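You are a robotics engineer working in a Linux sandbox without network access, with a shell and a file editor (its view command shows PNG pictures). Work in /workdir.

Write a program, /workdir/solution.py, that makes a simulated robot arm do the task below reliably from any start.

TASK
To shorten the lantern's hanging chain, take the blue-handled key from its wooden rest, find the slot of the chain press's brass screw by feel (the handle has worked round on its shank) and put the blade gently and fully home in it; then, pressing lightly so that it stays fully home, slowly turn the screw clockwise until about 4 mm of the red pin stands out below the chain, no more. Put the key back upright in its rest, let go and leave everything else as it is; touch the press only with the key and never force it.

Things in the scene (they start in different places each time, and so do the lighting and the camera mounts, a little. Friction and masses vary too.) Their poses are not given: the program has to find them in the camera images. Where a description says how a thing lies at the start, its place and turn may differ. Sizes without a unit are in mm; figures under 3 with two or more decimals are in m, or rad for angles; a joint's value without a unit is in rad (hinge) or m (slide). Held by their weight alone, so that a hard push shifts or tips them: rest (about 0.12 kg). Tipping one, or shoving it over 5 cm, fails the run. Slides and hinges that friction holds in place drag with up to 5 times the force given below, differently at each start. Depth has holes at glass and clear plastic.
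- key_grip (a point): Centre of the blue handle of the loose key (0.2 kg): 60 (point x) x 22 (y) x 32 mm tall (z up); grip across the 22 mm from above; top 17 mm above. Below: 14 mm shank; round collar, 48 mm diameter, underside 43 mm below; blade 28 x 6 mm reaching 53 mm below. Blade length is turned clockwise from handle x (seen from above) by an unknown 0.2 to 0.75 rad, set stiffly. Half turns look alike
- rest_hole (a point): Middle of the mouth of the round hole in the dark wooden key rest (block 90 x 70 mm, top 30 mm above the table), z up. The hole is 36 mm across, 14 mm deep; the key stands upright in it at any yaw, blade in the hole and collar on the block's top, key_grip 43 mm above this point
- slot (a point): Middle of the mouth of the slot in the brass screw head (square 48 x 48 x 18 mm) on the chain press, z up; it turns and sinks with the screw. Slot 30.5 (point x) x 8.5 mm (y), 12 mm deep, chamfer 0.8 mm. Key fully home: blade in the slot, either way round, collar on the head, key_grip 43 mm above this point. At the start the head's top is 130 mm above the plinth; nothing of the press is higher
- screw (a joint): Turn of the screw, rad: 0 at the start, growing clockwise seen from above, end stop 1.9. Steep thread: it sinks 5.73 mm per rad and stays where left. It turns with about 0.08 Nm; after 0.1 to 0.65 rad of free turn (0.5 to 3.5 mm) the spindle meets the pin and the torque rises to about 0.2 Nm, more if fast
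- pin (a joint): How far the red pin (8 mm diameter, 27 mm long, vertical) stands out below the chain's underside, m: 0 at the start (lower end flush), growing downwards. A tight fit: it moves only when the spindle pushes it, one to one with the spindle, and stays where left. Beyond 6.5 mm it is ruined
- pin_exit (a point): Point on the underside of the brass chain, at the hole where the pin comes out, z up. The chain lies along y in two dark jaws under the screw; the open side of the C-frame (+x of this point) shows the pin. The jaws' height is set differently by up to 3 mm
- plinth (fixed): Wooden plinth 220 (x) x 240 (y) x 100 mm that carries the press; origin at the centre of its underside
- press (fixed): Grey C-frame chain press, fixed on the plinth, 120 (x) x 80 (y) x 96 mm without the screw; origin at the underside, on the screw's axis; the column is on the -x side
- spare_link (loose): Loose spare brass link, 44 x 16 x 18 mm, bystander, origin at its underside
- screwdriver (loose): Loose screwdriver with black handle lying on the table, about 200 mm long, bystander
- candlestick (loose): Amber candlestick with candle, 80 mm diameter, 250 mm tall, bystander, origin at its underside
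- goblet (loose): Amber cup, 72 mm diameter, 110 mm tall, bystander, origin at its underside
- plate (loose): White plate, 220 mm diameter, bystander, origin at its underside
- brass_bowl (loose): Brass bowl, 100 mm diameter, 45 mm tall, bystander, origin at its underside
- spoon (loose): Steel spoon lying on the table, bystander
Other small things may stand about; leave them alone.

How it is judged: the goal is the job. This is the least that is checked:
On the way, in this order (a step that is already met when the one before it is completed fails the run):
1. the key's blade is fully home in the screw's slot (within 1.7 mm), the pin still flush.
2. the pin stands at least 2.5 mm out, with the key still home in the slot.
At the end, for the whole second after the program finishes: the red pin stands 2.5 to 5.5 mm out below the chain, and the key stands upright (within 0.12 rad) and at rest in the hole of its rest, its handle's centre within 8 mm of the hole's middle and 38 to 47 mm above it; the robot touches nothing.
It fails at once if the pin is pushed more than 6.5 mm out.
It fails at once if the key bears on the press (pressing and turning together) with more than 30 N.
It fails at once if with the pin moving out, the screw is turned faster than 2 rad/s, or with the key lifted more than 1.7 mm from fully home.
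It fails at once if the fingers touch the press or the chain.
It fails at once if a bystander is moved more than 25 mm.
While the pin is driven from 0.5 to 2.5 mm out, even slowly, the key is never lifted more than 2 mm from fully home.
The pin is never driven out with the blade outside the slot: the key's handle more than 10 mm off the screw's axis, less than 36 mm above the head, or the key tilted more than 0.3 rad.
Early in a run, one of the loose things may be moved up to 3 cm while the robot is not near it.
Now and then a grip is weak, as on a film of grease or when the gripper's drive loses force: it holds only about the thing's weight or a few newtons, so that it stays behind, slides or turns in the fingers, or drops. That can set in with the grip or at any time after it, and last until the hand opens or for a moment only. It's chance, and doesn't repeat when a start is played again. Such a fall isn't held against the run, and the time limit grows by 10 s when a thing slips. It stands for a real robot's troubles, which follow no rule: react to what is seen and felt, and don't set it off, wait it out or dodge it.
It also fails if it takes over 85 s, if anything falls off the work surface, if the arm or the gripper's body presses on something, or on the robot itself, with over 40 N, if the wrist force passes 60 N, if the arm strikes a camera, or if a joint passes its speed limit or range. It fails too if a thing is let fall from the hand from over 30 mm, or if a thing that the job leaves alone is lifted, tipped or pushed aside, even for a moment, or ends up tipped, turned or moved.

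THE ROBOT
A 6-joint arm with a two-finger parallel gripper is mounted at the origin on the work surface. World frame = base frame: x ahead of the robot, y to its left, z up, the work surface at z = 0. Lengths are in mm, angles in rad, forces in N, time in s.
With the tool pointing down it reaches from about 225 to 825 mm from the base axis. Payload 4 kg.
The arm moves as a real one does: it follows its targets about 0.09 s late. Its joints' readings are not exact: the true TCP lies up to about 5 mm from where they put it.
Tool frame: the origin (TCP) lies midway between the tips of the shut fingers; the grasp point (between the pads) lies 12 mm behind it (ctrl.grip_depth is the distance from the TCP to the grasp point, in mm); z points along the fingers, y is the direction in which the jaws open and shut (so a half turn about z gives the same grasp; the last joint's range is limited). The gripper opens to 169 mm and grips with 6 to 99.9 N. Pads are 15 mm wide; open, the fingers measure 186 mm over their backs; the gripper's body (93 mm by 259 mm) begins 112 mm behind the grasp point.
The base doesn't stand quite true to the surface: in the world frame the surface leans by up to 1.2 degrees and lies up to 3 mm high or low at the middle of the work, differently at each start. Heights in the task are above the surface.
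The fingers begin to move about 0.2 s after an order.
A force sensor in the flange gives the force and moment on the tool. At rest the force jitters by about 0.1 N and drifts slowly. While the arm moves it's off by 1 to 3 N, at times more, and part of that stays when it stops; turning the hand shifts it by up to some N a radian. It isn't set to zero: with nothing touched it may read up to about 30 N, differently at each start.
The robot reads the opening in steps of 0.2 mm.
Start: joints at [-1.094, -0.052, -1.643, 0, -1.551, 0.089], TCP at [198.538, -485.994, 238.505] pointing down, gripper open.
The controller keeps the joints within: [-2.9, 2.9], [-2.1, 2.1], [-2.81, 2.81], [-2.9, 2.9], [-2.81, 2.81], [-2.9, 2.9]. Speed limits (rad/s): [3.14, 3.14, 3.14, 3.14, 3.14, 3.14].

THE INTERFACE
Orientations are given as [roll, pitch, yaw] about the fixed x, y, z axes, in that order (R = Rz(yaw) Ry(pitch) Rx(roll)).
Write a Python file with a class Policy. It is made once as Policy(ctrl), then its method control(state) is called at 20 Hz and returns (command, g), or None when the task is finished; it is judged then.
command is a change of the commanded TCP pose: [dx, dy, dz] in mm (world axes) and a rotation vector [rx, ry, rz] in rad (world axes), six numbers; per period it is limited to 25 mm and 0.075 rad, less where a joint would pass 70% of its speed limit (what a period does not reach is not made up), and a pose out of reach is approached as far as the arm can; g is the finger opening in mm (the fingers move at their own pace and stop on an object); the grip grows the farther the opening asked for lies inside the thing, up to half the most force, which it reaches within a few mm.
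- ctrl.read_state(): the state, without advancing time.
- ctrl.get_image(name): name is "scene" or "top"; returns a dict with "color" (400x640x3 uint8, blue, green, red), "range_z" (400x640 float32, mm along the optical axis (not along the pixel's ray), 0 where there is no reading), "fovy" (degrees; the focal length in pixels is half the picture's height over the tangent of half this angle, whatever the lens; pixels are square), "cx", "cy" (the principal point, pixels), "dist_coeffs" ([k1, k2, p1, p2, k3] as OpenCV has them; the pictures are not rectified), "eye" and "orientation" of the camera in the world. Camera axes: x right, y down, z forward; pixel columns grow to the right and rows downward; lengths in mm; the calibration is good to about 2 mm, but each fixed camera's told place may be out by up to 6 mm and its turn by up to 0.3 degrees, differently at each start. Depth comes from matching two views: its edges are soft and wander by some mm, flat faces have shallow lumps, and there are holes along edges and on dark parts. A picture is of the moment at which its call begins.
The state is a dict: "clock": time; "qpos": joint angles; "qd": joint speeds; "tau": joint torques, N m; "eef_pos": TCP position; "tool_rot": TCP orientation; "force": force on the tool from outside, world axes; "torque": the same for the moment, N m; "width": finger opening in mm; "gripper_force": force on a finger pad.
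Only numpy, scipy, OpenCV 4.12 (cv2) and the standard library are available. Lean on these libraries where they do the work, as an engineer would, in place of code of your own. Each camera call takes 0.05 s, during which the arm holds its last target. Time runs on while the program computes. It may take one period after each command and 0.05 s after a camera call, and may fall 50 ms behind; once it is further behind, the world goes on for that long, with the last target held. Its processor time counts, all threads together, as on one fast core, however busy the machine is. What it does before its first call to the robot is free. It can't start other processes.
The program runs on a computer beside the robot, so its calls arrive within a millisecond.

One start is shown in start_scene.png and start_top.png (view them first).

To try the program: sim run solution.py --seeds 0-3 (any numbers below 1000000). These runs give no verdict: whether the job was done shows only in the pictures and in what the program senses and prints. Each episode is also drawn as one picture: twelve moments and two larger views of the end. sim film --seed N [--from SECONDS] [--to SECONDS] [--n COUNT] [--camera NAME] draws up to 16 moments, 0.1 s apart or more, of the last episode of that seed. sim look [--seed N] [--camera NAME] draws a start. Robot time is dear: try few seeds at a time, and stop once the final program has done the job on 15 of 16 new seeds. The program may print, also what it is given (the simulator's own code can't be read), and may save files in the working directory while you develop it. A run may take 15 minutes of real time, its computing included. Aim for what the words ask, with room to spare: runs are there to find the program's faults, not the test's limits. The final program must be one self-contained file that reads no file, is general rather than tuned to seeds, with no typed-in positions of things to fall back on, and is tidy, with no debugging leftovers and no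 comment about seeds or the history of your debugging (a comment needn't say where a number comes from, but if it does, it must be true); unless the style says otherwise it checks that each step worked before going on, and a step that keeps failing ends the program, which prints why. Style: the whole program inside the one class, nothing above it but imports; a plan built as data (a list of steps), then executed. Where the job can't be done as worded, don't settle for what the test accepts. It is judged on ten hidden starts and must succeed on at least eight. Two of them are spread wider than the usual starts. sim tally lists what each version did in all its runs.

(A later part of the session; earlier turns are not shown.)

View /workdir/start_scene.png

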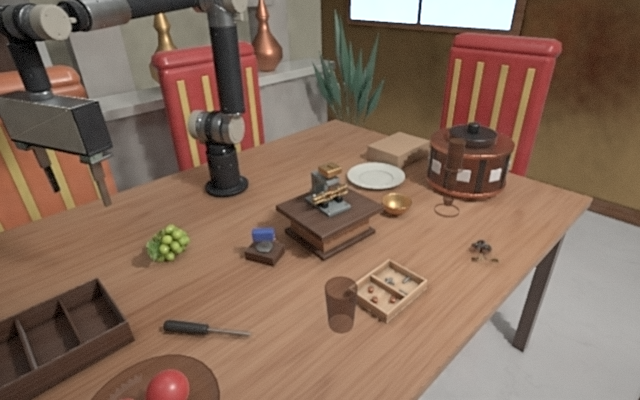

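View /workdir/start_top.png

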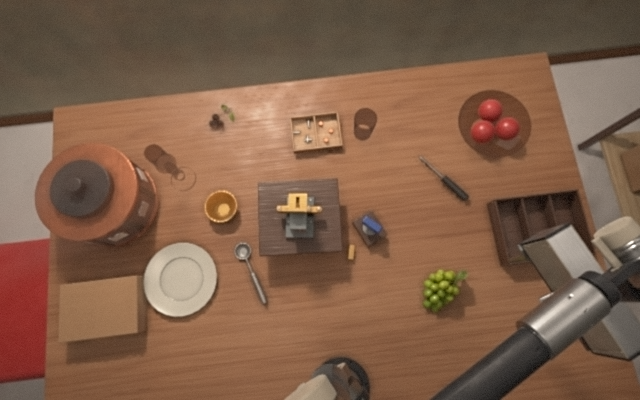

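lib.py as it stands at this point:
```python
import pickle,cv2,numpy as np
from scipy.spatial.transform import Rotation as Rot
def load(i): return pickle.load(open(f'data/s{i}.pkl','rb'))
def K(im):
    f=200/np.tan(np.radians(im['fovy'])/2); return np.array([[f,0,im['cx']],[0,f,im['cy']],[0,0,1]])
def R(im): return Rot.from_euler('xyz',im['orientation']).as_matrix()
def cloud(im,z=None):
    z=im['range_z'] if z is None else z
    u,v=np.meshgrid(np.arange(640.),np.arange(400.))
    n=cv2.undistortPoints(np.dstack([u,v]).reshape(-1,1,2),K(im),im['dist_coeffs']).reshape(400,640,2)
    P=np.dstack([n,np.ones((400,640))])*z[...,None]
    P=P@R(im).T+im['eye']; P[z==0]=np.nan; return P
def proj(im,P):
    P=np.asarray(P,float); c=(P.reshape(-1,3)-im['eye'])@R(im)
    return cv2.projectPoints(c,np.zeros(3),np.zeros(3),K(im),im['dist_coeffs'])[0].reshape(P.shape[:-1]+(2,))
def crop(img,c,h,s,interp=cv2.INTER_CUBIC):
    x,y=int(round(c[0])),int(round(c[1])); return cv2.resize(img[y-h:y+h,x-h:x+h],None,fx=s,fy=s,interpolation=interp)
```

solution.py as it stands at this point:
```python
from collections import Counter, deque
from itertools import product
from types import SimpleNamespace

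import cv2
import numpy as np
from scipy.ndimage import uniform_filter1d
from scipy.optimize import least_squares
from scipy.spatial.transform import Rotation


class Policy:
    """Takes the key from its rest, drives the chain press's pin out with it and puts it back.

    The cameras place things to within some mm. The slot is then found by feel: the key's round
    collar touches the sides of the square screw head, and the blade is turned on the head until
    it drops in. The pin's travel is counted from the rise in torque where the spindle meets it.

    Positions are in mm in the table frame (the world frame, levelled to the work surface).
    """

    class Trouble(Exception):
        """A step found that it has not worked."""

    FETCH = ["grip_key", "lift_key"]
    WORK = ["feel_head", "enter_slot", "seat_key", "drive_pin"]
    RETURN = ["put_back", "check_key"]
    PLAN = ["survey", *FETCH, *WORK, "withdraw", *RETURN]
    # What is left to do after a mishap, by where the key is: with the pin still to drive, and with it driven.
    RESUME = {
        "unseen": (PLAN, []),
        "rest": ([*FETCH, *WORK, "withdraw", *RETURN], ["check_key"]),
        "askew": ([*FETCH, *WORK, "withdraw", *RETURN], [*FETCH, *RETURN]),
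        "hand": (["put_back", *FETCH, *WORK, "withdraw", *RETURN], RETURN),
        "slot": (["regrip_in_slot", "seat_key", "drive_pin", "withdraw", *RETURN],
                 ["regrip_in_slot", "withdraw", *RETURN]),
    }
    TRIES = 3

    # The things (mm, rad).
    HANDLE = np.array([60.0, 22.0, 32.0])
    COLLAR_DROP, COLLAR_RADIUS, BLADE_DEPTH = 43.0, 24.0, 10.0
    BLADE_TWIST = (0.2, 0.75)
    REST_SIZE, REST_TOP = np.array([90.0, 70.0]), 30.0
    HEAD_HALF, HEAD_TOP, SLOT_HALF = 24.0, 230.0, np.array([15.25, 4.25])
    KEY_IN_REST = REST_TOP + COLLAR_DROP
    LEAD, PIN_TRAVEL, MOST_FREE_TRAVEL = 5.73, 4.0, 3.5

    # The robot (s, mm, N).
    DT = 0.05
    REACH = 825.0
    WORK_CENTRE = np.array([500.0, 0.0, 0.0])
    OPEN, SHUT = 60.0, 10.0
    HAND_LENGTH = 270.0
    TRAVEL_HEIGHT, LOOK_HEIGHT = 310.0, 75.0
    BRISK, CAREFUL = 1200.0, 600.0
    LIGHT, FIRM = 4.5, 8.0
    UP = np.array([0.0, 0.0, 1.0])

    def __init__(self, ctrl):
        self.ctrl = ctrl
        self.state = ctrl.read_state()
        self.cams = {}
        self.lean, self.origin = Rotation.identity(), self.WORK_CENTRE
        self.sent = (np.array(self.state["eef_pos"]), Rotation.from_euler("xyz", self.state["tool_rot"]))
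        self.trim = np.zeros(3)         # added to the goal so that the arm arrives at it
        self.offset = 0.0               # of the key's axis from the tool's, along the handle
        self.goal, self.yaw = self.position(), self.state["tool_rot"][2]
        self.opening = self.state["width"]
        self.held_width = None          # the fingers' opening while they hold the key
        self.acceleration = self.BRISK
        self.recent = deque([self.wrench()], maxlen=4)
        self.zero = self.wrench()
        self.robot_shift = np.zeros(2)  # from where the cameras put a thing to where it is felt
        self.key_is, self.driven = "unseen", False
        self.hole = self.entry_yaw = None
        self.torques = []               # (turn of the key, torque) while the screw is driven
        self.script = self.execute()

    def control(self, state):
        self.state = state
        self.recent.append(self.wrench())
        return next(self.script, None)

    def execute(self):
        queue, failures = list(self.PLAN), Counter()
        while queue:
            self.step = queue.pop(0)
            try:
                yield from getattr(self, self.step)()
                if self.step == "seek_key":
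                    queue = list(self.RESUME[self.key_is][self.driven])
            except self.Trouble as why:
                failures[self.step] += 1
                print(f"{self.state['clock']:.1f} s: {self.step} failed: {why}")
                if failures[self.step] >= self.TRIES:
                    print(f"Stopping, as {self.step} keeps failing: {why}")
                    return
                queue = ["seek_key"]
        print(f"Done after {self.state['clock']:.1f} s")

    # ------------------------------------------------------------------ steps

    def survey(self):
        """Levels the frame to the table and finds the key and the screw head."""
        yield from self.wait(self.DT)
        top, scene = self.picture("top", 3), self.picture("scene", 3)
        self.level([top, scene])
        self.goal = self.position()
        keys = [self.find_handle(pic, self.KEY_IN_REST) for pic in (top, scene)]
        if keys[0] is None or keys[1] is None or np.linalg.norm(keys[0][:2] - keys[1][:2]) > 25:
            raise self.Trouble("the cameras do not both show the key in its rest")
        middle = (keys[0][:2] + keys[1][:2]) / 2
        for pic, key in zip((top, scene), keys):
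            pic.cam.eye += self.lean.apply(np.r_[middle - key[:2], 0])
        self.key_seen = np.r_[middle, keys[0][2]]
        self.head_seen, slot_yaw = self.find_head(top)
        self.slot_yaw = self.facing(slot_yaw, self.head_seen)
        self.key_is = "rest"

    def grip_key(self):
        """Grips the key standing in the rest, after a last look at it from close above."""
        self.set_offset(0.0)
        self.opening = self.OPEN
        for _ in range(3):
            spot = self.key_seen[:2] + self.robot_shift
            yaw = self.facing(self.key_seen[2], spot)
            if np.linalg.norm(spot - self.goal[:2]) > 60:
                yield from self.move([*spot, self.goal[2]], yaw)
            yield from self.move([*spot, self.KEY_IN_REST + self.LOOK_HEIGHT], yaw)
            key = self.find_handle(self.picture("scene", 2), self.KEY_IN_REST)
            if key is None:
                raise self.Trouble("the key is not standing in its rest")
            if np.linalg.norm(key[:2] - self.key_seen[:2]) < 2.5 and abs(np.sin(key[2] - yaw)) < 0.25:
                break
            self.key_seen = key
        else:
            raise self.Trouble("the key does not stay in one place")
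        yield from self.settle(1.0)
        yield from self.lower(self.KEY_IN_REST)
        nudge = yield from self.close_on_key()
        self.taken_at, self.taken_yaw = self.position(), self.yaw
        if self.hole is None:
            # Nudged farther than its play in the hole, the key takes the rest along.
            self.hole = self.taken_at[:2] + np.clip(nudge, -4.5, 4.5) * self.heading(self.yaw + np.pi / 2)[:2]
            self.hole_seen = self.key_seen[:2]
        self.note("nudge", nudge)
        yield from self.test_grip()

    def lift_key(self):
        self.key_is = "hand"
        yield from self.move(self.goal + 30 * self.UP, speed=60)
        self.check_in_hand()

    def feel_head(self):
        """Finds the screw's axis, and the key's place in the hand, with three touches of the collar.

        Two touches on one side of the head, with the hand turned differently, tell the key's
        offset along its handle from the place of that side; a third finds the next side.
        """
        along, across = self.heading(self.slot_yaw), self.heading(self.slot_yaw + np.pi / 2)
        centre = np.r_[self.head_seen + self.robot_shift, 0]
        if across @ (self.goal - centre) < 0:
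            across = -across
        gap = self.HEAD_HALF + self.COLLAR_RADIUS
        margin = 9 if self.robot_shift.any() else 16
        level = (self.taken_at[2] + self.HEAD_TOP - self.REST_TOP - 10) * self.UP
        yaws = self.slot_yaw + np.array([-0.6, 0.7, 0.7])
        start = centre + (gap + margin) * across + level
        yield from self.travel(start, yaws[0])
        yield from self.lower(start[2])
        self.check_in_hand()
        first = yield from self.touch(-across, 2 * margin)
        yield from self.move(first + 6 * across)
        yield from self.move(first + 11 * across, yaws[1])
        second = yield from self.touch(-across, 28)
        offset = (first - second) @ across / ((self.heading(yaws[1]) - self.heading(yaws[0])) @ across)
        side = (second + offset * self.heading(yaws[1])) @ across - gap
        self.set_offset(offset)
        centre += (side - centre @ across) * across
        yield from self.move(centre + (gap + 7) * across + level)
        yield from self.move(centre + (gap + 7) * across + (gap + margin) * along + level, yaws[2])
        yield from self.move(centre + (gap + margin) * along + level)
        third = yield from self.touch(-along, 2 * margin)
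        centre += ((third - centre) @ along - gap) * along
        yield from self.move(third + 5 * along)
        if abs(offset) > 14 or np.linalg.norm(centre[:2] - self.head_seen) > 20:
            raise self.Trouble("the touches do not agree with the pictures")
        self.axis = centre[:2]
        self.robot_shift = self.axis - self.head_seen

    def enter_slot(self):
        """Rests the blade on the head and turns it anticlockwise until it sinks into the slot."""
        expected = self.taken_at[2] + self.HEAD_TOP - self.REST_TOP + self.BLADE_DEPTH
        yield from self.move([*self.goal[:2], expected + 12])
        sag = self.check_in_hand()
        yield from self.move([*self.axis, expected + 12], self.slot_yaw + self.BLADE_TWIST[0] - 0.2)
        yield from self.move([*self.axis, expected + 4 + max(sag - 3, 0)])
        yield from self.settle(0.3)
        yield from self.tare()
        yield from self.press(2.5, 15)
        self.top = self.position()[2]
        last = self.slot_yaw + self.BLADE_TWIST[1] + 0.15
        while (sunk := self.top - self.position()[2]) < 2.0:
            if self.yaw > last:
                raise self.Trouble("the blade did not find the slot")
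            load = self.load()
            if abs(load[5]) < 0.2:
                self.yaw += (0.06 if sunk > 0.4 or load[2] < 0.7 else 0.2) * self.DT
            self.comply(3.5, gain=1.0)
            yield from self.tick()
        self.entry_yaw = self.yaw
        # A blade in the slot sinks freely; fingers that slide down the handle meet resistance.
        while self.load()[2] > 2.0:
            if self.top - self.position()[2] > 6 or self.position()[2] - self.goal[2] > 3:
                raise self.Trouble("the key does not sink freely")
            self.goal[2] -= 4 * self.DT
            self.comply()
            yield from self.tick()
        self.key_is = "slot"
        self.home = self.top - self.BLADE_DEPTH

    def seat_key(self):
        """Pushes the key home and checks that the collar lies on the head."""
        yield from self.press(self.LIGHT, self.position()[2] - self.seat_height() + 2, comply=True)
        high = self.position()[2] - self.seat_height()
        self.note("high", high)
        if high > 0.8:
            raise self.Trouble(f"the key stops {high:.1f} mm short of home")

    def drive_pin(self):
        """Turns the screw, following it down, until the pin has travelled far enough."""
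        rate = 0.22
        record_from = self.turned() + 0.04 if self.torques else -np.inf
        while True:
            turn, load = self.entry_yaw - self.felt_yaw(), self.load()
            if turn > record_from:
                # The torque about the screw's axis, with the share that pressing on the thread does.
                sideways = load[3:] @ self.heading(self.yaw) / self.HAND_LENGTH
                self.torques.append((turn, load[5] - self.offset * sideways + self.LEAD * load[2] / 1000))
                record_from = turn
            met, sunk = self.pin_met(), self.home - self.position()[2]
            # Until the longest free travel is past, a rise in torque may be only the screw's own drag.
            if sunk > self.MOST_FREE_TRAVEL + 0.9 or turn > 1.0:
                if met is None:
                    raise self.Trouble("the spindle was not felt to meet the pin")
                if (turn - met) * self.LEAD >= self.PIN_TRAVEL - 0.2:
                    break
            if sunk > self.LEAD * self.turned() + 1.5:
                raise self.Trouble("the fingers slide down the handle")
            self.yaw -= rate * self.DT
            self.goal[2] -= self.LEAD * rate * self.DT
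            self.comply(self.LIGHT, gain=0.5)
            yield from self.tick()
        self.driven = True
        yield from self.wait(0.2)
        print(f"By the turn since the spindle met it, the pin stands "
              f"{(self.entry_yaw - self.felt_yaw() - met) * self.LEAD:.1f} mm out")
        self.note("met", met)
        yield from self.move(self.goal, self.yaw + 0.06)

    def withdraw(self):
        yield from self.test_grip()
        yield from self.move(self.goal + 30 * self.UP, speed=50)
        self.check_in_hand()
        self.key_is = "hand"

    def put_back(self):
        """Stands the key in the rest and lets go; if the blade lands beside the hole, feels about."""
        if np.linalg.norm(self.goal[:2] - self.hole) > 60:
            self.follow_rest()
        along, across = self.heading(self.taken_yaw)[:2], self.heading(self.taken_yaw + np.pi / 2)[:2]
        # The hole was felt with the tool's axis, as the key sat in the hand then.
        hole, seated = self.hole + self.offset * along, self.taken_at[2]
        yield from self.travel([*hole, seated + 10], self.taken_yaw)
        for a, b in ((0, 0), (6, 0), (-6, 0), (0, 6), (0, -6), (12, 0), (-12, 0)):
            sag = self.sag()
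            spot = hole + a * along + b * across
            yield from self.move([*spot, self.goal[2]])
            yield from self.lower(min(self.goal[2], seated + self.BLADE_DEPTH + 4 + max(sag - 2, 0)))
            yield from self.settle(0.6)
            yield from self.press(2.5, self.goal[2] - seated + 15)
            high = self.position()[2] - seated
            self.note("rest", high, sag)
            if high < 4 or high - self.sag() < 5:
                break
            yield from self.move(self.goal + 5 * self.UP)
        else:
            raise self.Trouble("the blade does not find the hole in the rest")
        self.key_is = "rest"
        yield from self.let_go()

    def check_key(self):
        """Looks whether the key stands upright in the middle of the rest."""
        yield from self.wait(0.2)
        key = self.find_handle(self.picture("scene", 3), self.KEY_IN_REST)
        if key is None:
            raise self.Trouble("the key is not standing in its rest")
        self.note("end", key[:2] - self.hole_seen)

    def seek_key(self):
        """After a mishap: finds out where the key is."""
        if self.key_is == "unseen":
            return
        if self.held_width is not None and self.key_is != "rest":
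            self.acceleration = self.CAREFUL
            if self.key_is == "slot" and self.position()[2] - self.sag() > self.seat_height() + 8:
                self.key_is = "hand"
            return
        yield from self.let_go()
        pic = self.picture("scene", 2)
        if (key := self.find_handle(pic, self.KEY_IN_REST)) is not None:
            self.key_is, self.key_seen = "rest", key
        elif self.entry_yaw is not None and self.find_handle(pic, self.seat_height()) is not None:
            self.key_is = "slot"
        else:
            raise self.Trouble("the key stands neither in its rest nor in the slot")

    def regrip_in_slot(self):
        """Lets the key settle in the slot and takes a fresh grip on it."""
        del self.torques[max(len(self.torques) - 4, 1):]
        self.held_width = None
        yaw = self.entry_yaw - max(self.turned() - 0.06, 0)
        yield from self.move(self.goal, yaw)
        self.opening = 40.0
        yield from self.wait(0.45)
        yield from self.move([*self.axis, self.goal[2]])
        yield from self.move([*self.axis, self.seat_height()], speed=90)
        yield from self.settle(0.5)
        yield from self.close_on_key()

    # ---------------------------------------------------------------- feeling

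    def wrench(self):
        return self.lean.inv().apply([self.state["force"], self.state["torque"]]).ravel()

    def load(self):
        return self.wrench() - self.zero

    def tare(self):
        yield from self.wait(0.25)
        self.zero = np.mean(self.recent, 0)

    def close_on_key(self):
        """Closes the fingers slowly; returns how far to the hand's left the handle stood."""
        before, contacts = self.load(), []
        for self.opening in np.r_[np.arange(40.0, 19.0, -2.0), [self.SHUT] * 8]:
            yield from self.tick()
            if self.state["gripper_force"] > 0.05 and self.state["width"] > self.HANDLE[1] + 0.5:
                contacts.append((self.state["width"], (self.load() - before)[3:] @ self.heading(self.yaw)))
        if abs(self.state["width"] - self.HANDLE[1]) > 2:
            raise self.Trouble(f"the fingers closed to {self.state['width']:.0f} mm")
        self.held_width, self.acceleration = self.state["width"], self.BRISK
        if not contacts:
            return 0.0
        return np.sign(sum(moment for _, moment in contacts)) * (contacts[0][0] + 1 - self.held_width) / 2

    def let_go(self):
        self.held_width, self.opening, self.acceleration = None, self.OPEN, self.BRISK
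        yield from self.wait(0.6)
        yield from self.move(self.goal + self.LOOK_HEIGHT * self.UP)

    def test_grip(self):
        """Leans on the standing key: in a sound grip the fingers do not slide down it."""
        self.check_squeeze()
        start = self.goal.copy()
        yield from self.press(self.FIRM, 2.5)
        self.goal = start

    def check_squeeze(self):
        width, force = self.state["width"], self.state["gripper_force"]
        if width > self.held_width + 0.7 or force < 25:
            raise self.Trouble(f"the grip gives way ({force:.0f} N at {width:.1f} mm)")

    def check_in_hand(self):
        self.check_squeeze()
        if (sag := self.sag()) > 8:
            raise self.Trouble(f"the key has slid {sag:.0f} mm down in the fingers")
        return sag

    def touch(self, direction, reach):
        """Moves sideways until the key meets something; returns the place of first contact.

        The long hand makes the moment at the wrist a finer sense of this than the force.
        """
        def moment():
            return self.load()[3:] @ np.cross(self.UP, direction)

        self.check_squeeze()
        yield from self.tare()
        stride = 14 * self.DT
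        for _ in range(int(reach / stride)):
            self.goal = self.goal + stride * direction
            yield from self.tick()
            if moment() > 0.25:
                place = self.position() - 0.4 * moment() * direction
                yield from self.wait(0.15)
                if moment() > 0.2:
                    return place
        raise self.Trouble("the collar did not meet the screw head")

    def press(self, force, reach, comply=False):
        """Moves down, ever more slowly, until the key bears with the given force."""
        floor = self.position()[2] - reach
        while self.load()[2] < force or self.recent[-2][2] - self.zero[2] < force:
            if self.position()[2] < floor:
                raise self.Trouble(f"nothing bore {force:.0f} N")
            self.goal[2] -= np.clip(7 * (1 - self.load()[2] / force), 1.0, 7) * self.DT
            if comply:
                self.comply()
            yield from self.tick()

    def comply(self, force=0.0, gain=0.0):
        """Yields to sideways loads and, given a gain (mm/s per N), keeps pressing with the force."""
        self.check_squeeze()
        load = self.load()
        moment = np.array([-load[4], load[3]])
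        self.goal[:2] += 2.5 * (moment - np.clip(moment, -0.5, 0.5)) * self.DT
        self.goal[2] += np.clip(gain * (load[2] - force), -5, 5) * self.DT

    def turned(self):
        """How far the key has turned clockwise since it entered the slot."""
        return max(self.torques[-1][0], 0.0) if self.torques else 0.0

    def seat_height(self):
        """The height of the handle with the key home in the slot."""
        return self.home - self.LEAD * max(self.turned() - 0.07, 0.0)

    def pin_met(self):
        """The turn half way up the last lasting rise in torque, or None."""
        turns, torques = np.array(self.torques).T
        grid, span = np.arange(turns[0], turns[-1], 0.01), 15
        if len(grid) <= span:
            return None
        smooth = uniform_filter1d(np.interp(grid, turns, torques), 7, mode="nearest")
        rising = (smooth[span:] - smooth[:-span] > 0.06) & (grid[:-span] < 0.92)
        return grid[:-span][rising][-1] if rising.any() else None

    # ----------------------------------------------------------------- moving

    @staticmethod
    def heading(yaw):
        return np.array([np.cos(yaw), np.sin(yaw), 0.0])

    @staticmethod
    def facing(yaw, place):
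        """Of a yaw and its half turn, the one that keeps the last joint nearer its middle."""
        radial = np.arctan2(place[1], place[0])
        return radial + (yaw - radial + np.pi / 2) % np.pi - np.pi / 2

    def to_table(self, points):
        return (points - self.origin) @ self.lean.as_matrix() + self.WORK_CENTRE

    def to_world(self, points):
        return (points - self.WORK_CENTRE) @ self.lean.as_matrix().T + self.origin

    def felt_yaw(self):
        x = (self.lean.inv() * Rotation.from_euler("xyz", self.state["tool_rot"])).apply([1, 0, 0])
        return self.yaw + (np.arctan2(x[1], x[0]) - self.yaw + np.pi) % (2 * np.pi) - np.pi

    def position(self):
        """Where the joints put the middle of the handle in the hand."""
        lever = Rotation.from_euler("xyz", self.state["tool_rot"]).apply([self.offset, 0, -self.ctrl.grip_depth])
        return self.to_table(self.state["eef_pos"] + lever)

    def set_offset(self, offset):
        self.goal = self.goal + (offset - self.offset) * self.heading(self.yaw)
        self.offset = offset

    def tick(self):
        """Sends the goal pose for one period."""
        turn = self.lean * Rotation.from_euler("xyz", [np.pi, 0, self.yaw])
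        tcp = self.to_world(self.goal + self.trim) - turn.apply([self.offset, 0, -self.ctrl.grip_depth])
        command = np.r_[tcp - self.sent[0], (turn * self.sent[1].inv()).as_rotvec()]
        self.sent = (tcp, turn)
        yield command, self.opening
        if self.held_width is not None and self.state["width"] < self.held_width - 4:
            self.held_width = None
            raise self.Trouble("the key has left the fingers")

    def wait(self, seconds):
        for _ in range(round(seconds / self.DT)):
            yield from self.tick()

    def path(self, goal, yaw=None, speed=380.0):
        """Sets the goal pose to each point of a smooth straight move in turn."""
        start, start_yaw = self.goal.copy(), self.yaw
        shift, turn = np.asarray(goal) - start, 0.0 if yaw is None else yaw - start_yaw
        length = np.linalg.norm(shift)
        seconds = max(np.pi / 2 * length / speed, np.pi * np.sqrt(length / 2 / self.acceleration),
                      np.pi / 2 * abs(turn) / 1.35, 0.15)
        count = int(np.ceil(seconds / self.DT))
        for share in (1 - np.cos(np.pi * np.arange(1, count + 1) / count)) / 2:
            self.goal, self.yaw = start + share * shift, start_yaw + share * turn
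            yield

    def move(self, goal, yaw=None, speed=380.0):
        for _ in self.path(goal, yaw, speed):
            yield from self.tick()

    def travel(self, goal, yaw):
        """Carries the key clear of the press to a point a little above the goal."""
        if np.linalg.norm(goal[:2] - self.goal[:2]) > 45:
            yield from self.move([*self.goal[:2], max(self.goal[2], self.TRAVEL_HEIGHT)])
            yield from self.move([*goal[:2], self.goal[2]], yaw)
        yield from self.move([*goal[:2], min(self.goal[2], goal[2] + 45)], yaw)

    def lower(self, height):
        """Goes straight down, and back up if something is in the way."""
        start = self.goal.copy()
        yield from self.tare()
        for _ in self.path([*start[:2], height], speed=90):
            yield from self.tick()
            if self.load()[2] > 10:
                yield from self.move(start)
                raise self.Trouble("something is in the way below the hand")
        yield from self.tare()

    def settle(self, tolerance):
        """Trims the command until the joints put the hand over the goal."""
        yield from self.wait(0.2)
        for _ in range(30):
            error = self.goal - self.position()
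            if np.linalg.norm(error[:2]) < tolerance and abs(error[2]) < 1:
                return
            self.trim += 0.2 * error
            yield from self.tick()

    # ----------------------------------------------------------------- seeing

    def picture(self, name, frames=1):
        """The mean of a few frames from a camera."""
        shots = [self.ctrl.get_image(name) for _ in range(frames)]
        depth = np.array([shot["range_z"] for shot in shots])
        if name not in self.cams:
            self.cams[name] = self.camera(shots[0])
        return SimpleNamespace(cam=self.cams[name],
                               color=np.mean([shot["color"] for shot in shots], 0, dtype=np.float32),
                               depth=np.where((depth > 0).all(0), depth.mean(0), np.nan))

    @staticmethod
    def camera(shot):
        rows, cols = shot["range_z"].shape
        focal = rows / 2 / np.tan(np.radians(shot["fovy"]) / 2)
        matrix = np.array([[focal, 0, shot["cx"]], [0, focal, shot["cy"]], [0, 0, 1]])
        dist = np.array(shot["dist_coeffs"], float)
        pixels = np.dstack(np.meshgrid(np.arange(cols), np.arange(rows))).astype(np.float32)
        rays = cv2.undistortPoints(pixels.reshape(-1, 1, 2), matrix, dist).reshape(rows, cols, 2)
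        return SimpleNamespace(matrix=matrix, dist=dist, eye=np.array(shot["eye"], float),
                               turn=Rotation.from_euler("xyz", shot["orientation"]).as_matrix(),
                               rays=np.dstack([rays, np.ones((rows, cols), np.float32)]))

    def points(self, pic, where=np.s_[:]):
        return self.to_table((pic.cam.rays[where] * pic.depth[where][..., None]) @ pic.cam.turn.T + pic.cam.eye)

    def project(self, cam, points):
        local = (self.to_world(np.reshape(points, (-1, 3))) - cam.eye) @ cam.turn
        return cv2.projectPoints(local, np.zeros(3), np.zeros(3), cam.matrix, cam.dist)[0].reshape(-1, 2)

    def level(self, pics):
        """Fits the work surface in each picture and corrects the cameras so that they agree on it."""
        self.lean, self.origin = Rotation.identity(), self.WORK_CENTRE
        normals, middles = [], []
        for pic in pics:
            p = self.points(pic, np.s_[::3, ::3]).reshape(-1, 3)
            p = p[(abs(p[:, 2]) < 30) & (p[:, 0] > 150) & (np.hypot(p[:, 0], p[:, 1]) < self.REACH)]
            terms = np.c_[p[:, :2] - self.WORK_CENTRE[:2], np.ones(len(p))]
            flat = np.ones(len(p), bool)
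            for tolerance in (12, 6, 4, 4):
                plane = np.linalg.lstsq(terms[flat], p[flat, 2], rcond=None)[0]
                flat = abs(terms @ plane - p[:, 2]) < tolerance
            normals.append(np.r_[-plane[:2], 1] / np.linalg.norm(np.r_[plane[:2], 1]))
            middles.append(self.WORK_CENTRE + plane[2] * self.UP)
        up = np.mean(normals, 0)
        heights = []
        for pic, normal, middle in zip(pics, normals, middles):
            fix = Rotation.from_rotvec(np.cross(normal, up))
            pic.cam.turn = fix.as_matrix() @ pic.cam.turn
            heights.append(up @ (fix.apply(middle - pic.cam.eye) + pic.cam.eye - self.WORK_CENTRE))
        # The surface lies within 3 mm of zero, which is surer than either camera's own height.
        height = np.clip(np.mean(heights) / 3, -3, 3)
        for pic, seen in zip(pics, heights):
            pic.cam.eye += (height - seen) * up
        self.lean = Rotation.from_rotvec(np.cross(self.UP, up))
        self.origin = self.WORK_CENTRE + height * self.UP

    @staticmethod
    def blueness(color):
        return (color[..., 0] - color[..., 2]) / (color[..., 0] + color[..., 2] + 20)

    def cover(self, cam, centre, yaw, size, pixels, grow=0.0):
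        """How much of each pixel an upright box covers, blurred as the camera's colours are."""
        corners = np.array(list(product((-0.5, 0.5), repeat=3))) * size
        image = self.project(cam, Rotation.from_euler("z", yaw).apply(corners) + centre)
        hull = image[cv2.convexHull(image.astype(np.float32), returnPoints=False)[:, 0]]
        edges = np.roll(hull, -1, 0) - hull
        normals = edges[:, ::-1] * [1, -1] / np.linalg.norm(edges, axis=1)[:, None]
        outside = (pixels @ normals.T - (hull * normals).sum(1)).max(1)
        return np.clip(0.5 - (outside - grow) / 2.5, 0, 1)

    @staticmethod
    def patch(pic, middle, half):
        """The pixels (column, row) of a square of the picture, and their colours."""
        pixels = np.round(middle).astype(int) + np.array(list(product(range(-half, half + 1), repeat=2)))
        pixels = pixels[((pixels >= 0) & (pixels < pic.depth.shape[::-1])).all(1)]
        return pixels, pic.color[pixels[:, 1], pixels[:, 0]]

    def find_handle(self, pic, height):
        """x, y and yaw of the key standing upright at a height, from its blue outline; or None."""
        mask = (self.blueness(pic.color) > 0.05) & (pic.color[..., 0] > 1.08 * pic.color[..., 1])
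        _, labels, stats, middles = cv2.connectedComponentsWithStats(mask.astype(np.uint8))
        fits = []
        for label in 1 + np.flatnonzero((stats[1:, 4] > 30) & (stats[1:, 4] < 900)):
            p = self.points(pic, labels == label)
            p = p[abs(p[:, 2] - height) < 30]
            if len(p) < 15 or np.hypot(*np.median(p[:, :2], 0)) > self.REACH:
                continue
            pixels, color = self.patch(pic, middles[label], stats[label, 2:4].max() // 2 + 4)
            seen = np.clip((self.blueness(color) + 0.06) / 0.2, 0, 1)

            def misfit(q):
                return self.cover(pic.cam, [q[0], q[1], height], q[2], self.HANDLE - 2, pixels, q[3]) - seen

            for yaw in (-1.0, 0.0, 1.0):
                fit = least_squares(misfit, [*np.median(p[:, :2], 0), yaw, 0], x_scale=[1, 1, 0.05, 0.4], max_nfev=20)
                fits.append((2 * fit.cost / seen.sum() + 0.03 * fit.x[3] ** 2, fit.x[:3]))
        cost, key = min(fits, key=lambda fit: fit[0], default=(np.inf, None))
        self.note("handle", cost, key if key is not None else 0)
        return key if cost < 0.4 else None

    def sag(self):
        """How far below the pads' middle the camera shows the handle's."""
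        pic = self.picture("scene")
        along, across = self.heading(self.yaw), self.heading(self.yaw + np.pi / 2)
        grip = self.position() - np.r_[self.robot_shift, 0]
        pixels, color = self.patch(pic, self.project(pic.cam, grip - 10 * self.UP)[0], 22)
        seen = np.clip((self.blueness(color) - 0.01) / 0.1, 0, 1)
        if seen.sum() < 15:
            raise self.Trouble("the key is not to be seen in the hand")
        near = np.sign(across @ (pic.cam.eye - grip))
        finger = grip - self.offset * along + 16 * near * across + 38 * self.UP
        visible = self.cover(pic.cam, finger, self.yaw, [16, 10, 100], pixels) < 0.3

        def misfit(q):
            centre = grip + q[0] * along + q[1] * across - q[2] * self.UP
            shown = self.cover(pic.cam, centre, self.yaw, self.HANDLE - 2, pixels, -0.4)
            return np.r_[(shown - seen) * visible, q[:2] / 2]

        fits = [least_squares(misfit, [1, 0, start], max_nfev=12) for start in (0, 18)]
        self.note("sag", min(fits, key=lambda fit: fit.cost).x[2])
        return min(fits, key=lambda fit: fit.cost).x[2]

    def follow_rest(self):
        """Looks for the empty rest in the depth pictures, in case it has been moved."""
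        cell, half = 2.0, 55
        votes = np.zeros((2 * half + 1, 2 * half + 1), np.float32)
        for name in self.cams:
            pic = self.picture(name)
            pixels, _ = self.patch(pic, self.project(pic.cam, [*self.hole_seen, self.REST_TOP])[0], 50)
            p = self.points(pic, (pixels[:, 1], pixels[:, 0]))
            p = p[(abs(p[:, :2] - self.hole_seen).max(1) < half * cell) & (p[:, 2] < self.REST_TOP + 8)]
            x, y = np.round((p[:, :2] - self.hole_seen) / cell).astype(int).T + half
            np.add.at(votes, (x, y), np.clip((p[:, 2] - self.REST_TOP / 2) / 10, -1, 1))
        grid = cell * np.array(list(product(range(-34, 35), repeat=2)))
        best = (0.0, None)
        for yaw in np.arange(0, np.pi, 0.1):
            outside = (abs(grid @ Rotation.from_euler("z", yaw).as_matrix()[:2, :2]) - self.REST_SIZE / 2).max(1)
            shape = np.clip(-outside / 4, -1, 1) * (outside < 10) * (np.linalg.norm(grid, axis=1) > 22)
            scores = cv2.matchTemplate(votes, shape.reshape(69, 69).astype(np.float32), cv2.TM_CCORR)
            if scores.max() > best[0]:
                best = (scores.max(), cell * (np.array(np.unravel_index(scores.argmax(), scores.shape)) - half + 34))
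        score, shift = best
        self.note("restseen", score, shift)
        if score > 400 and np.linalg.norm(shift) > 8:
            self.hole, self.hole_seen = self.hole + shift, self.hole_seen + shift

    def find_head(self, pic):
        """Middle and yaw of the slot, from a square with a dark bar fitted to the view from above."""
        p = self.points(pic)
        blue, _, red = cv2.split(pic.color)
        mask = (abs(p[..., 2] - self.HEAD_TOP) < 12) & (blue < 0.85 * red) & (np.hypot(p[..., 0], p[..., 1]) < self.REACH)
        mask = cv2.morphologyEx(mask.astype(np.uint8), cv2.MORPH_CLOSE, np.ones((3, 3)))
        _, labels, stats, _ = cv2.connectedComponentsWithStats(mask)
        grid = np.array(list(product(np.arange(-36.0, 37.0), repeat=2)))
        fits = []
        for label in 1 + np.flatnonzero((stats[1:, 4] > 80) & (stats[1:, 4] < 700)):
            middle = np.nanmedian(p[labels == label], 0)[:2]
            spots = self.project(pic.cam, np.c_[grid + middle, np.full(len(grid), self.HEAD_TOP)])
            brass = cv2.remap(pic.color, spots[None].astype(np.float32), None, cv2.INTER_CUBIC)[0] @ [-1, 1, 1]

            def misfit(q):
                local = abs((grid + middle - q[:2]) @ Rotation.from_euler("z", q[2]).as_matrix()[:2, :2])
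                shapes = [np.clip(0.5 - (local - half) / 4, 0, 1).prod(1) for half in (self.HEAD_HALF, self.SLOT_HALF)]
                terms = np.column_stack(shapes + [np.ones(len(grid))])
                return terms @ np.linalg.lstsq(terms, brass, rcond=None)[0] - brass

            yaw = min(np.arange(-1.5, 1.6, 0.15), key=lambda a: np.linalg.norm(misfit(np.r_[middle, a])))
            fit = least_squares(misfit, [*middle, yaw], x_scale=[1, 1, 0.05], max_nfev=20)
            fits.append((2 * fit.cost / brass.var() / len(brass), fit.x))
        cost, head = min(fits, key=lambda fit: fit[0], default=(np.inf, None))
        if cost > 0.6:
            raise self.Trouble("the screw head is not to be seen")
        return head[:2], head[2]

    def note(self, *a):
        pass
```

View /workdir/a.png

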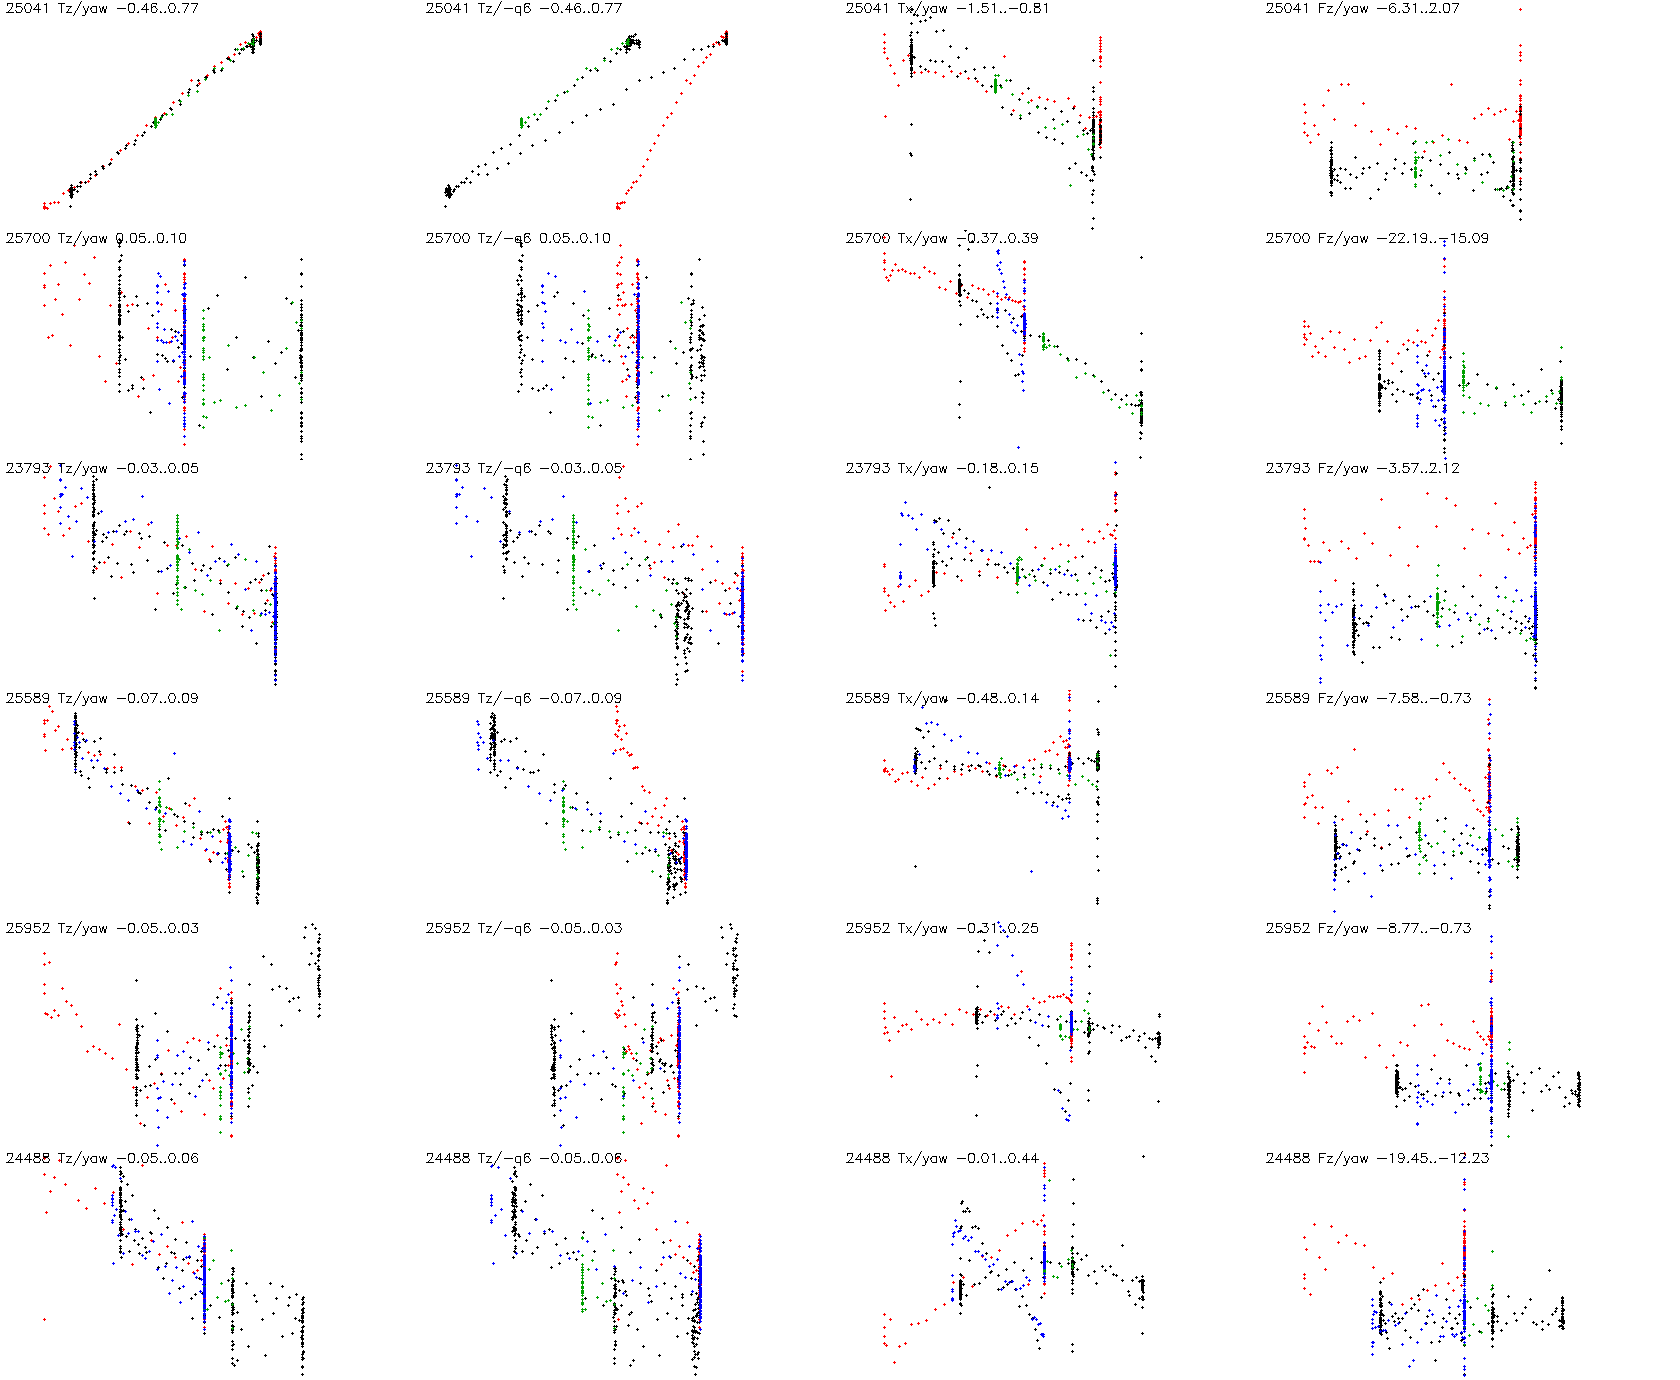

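```bash
cd /workdir; cat > v8.py <<'E'
from lib import *
o=[]
for i in range(8):
    d=load(i); col=[]
    for n in('scene','top'):
        c=np.mean([x['color'] for x in d[n][:3]],0); b,g,r=c.transpose(2,0,1); am=(b-r)/(b+r+20); P=cloud(d[n][0])
        m=(am>.05)&(b>1.08*g)&(abs(P[...,2]-75)<30); uv=np.median(np.argwhere(m),0)[::-1]
        f=lambda x:cv2.applyColorMap((np.clip(x,0,1)*255).astype(np.uint8),cv2.COLORMAP_JET)
        col+=[crop(x,uv,20,5,0) for x in(c.astype(np.uint8),f(am/.8+.5),f((b-g)/(b+g+20)/.5+.5))]
    o.append(np.vstack(col))
cv2.imwrite('a.png',np.hstack(o))
E
python3 v8.py
```

View /workdir/a.png

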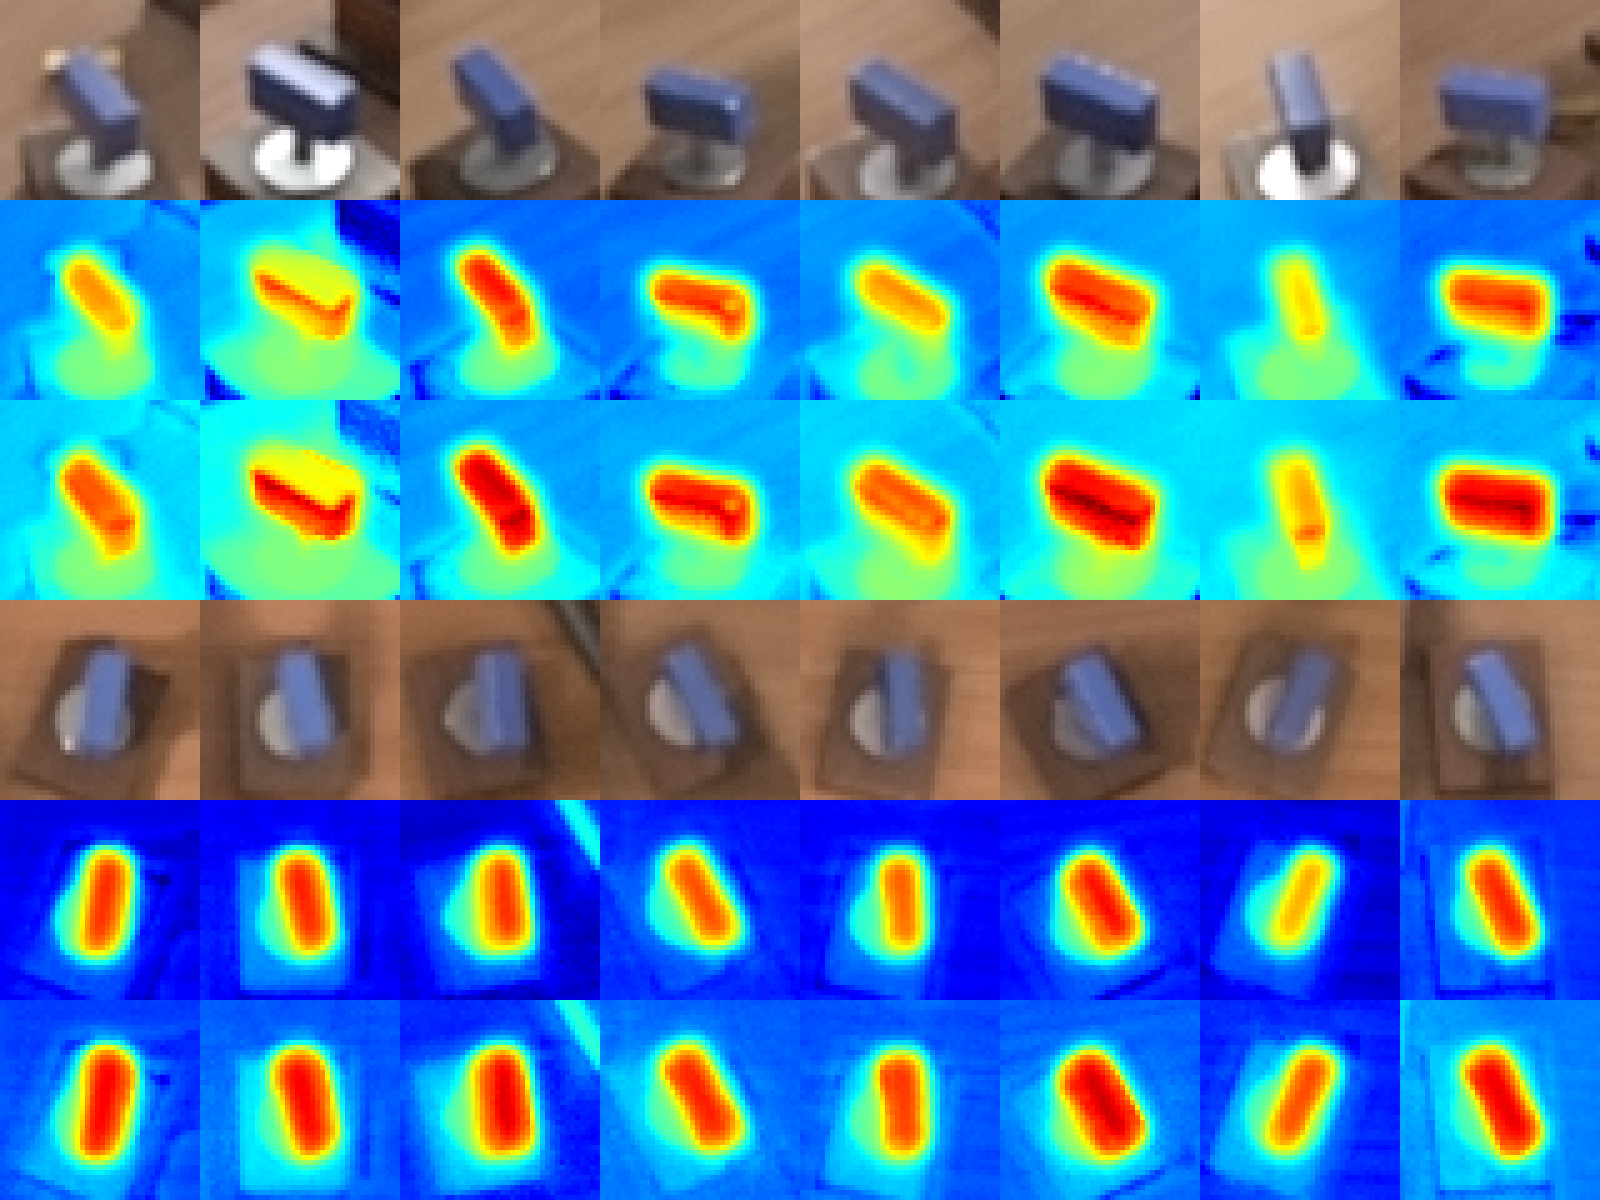

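```bash
cd /workdir; cat > ed.py <<'E'
s=open('solution.py').read()
def between(a,b,new):
    global s
    i=s.index(a); j=s.index(b,i); s=s[:i]+new+s[j:]
def rep(a,b):
    global s
    assert s.count(a)==1,(a,s.count(a)); s=s.replace(a,b)
def save(): open('solution.py','w').write(s)
E
cat > edit2.py <<'E'
from ed import *
rep("(color[..., 0] - color[..., 2]) / (color[..., 0] + color[..., 2] + 20)","(color[..., 0] - color[..., 1]) / (color[..., 0] + color[..., 1] + 20)")
rep("(self.blueness(pic.color) > 0.05) & (pic.color[..., 0] > 1.08 * pic.color[..., 1])","(self.blueness(pic.color) > 0.035) & (pic.color[..., 0] > pic.color[..., 2])")
rep("np.clip((self.blueness(color) + 0.06) / 0.2, 0, 1)","np.clip(self.blueness(color) / 0.07, 0, 1)")
rep("np.clip((self.blueness(color) - 0.01) / 0.1, 0, 1)","np.clip(self.blueness(color) / 0.07, 0, 1)")
rep("self.cover(pic.cam, centre, self.yaw, self.HANDLE - 2, pixels, -0.4)","self.cover(pic.cam, centre, self.yaw, self.HANDLE - 2, pixels)")
# drift
rep("        self.zero = self.wrench()\n","        self.zeros = [(self.yaw, self.wrench())]    # readings at rest, with nothing touched\n        self.drift = np.zeros((2, 6))   # of those readings with the cosine and sine of the hand's yaw\n")
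between("    def load(self)","    def close_on_key",'''    def load(self):
        """Force and moment on the key, less the sensor's zero at the hand's present yaw."""
        yaw, zero = self.zeros[-1]
        return self.wrench() - zero - (self.heading(self.felt_yaw()) - self.heading(yaw))[:2] @ self.drift

    def tare(self, seconds=0.25):
        """Takes a new zero, and fits how the zero of the moments goes with the hand's yaw."""
        readings = []
        for _ in range(round(seconds / self.DT)):
            yield from self.tick()
            readings.append(self.wrench())
        self.zeros.append((self.felt_yaw(), np.mean(readings[2:], 0)))
        yaws, zeros = map(np.array, zip(*self.zeros))
        terms = np.c_[np.cos(yaws), np.sin(yaws), np.ones(len(yaws))]
        self.drift[:, 3:] = np.linalg.lstsq(terms, zeros[:, 3:], rcond=0.01)[0][:2]

''')
rep("        self.recent = deque([self.wrench()], maxlen=4)\n","")
rep("        self.recent.append(self.wrench())\n","")
rep("Counter, deque","Counter")
rep("        self.key_seen = np.r_[middle, keys[0][2]]\n","        self.key_seen, self.hole_seen = np.r_[middle, keys[0][2]], middle\n")
rep('''        self.key_is = "rest"

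    def grip_key''','''        self.key_is = "rest"
        yield from self.tare(0.3)

    def grip_key''')
between("    def press(self","    # ----------------------------------------------------------------- moving",'''    def press(self, force, reach, speed=5.0, comply=False):
        """Moves down, ever more slowly, until the key bears with the given force."""
        floor, bearing = self.position()[2] - reach, 0
        while bearing < 2:
            load = self.load()[2]
            bearing = bearing + 1 if load > force else 0
            if self.position()[2] < floor or self.goal[2] < floor - 6:
                raise self.Trouble(f"nothing bears {force:.0f} N")
            if not bearing:
                self.goal[2] -= np.clip(speed * (1 - load / force), 1.5, speed) * self.DT
            if comply:
                self.comply()
            yield from self.tick()

    def comply(self, least=-np.inf):
        """Yields to sideways loads, and keeps the pressing force (N) between a least one and a firm one."""
        self.check_squeeze()
        load = self.load()
        moment = np.array([-load[4], load[3]])
        self.goal[:2] += 2.5 * (moment - np.clip(moment, -0.5, 0.5)) * self.DT
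        self.goal[2] += np.clip(load[2] - np.clip(load[2], least, self.FIRM), -4, 4) * self.DT

    def seat_height(self):
        """The height of the handle with the key home in the slot."""
        return self.home - self.LEAD * max(self.turned - self.BLADE_PLAY, 0.0)

    def pin_met(self):
        """The turn half way up the rise in torque at the pin; None while the pin may still lie ahead."""
        if not self.torques:
            return None
        turns, torques = np.array(self.torques).T
        grid = np.arange(turns[0], turns[-1], 0.01)
        pushing = grid > turns[0] + (self.MOST_FREE_TRAVEL + 0.2) / self.LEAD
        if pushing.sum() < 6:
            return None
        smooth = uniform_filter1d(np.interp(grid, turns, torques), 7, mode="nearest")
        low, high = smooth.min(), np.median(smooth[pushing][:20])
        self.levels = (low, high)
        if high - low < 0.05:
            raise self.Trouble("the spindle was not felt to meet the pin")
        return grid[np.argmax(np.cumsum((low + high) / 2 - smooth))]

''')
between("        yield from self.tare()\n        yield from self.press(2.5, 15)","        self.entry_yaw = self.yaw",'''        yield from self.tare(0.4)
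        yield from self.press(2.0, 15, speed=4)
        self.top = self.position()[2]
        last, deadline = self.slot_yaw + self.BLADE_TWIST[1] + 0.15, self.state["clock"] + 9
        while (sunk := self.top - self.position()[2]) < 2.0:
            if self.yaw > last or self.state["clock"] > deadline:
                raise self.Trouble("the blade did not find the slot")
            load = self.load()
            if load[5] > -0.15:
                self.yaw += (0.06 if sunk > 0.4 or load[2] < 0.7 else 0.2) * self.DT
            self.comply(3.5)
            yield from self.tick()
''')
rep("self.position()[2] - self.seat_height() + 2, comply=True)","self.position()[2] - self.seat_height() + 2, speed=6, comply=True)")
between("        rate = 0.22","        self.driven = True",'''        rate, start, met = 0.22, self.position()[2], None
        while met is None or (self.turned - met) * self.LEAD < self.PIN_TRAVEL - 0.2:
            self.yaw -= rate * self.DT
            self.goal[2] -= self.LEAD * rate * self.DT
            self.comply(self.LIGHT)
            yield from self.tick()
            turn, height, load = self.entry_yaw - self.felt_yaw(), self.position()[2], self.load()
            if height < self.seat_height() - 1.8:
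                raise self.Trouble("the fingers slide down the handle")
            if height > self.seat_height() + 1.5 or load[5] > 1.2:
                raise self.Trouble("the key does not go down with the screw")
            if turn > self.turned and height < start - 0.2:
                # The torque about the screw's axis, with the share that pressing on the thread does.
                sideways = load[3:] @ self.heading(self.yaw) / self.HAND_LENGTH
                self.torques.append((turn, load[5] - self.offset * sideways + self.LEAD * load[2] / 1000))
            self.turned = max(self.turned, turn)
            met = self.pin_met()
''')
rep('self.note("met", met)','self.note("met", met, self.levels)')
rep("        del self.torques[max(len(self.torques) - 4, 1):]\n","        del self.torques[-4:]\n")
rep("max(self.turned() - 0.06, 0)","max(self.turned - 0.06, 0)")
rep("        self.hole = self.entry_yaw = None\n","        self.entry_yaw, self.turned = None, 0.0\n")
rep("    BLADE_TWIST = (0.2, 0.75)\n","    BLADE_TWIST, BLADE_PLAY = (0.2, 0.75), 0.09\n")
rep("LIGHT, FIRM = 4.5, 8.0","LIGHT, FIRM = 4.0, 8.0")
rep("np.array([-0.6, 0.7, 0.7])","np.array([-0.75, 0.7])")
rep(" * along + level, yaws[2])"," * along + level)")
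between("        if self.hole is None:",'        self.note("nudge"','''        # Nudged farther than its play in the hole, the key takes the rest along.
        stood = self.taken_at + np.clip(nudge, -4.5, 4.5) * self.heading(self.yaw + np.pi / 2)
        self.stood_shift = stood[:2] - self.key_seen[:2]
        if np.linalg.norm(self.key_seen[:2] - self.hole_seen) > 9:
            self.hole_seen = self.key_seen[:2]
''')
rep("        if np.linalg.norm(self.goal[:2] - self.hole) > 60:","        if np.linalg.norm(self.goal[:2] - self.hole_seen) > 60:")
rep('''        # The hole was felt with the tool's axis, as the key sat in the hand then.
        hole, seated = self.hole + self.offset * along, self.taken_at[2]''','''        hole, seated = self.hole_seen + self.rest_shift(), self.taken_at[2]''')
rep("            self.hole, self.hole_seen = self.hole + shift, self.hole_seen + shift","            self.hole_seen = self.hole_seen + shift")
rep("grip = self.position() - np.r_[self.robot_shift, 0]","grip = self.position() - np.r_[self.rest_shift(), 0]")
rep("    def set_offset(",'''    def rest_shift(self):
        """From where the cameras showed the key in its rest to where the hand found it."""
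        return self.stood_shift + self.offset * self.heading(self.taken_yaw)[:2]

    def set_offset(''')
rep("yield from self.press(2.5, self.goal[2] - seated + 15)","yield from self.tare()\n            yield from self.press(2.5, self.goal[2] - seated + 15, speed=8)")
save()
E
python3 edit2.py
cat > v9.py <<'E'
from solution import *
from lib import load
class C:
    grip_depth=11.5
    def __init__(s,d): s.d=d; s.k=0
    def get_image(s,n): s.k+=1; return s.d[n][s.k%len(s.d[n])]
    def read_state(s): return s.d['state']
np.set_printoptions(precision=2,suppress=True,linewidth=200)
for i in range(8):
    p=Policy(C(load(i))); N=[]; p.note=lambda *a:N.append(np.r_[a[1],a[2]])
    pics=[p.picture(n,3) for n in('top','scene')]; p.level(pics)
    for x in pics+[p.picture('scene',1),p.picture('scene',2)]: p.find_handle(x,73)
    print(i,*N,p.find_head(pics[0]))
E
python3 v9.py
```

```text
0 [   0.08  558.06 -174.19   -0.17] [   0.04  557.61 -174.65   -0.2 ] [   0.04  557.61 -174.63   -0.2 ] [   0.04  557.68 -174.62   -0.2 ] (array([496.71,  88.66]), np.float64(-0.04487420248444993))
1 [   0.07  585.08 -163.4     0.16] [   0.07  586.15 -164.43    0.23] [   0.07  586.3  -164.58    0.23] [   0.07  586.25 -164.6     0.23] (array([554.34,  30.93]), np.float64(0.07696177001848725))
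2 [   0.07  465.31 -321.1    -0.03] [   0.03  466.72 -318.72   -0.12] [   0.03  466.76 -318.75   -0.12] [   0.03  466.68 -318.7    -0.11] (array([492.19, 118.35]), np.float64(-0.0360705108184139))
3 [   0.04  418.8  -193.15    0.48] [   0.02  419.02 -188.08    0.37] [   0.03  419.01 -188.05    0.37] [   0.02  419.04 -188.06    0.37] (array([496.54,  38.54]), np.float64(-0.22663254890579865))
4 [   0.04  595.41 -210.05    0.13] [   0.05  599.04 -208.25    0.03] [   0.05  599.23 -208.29    0.02] [   0.05  598.92 -208.25    0.03] (array([538.39,  12.15]), np.float64(-0.36099077158855236))
5 [   0.11  583.29 -238.97    0.34] [   0.05  584.11 -234.81    0.19] [   0.04  584.13 -234.83    0.19] [   0.05  584.13 -234.81    0.19] (array([541.61, 177.76]), np.float64(-0.3878155254260287))
6 [   0.04  534.56 -263.16   -0.41] [   0.06  537.44 -264.19   -0.39] [   0.05  537.54 -264.21   -0.39] [   0.06  537.48 -264.2    -0.39] (array([489.8 ,  90.61]), np.float64(-0.08141365224563502))
7 [   0.06  424.23 -125.88    0.51] [   0.03  424.86 -113.45   -2.71] [   0.03  424.87 -113.49    0.43] [   0.03  424.86 -113.46    0.43] (array([549.32,  33.17]), np.float64(-0.17156005237553096))
```

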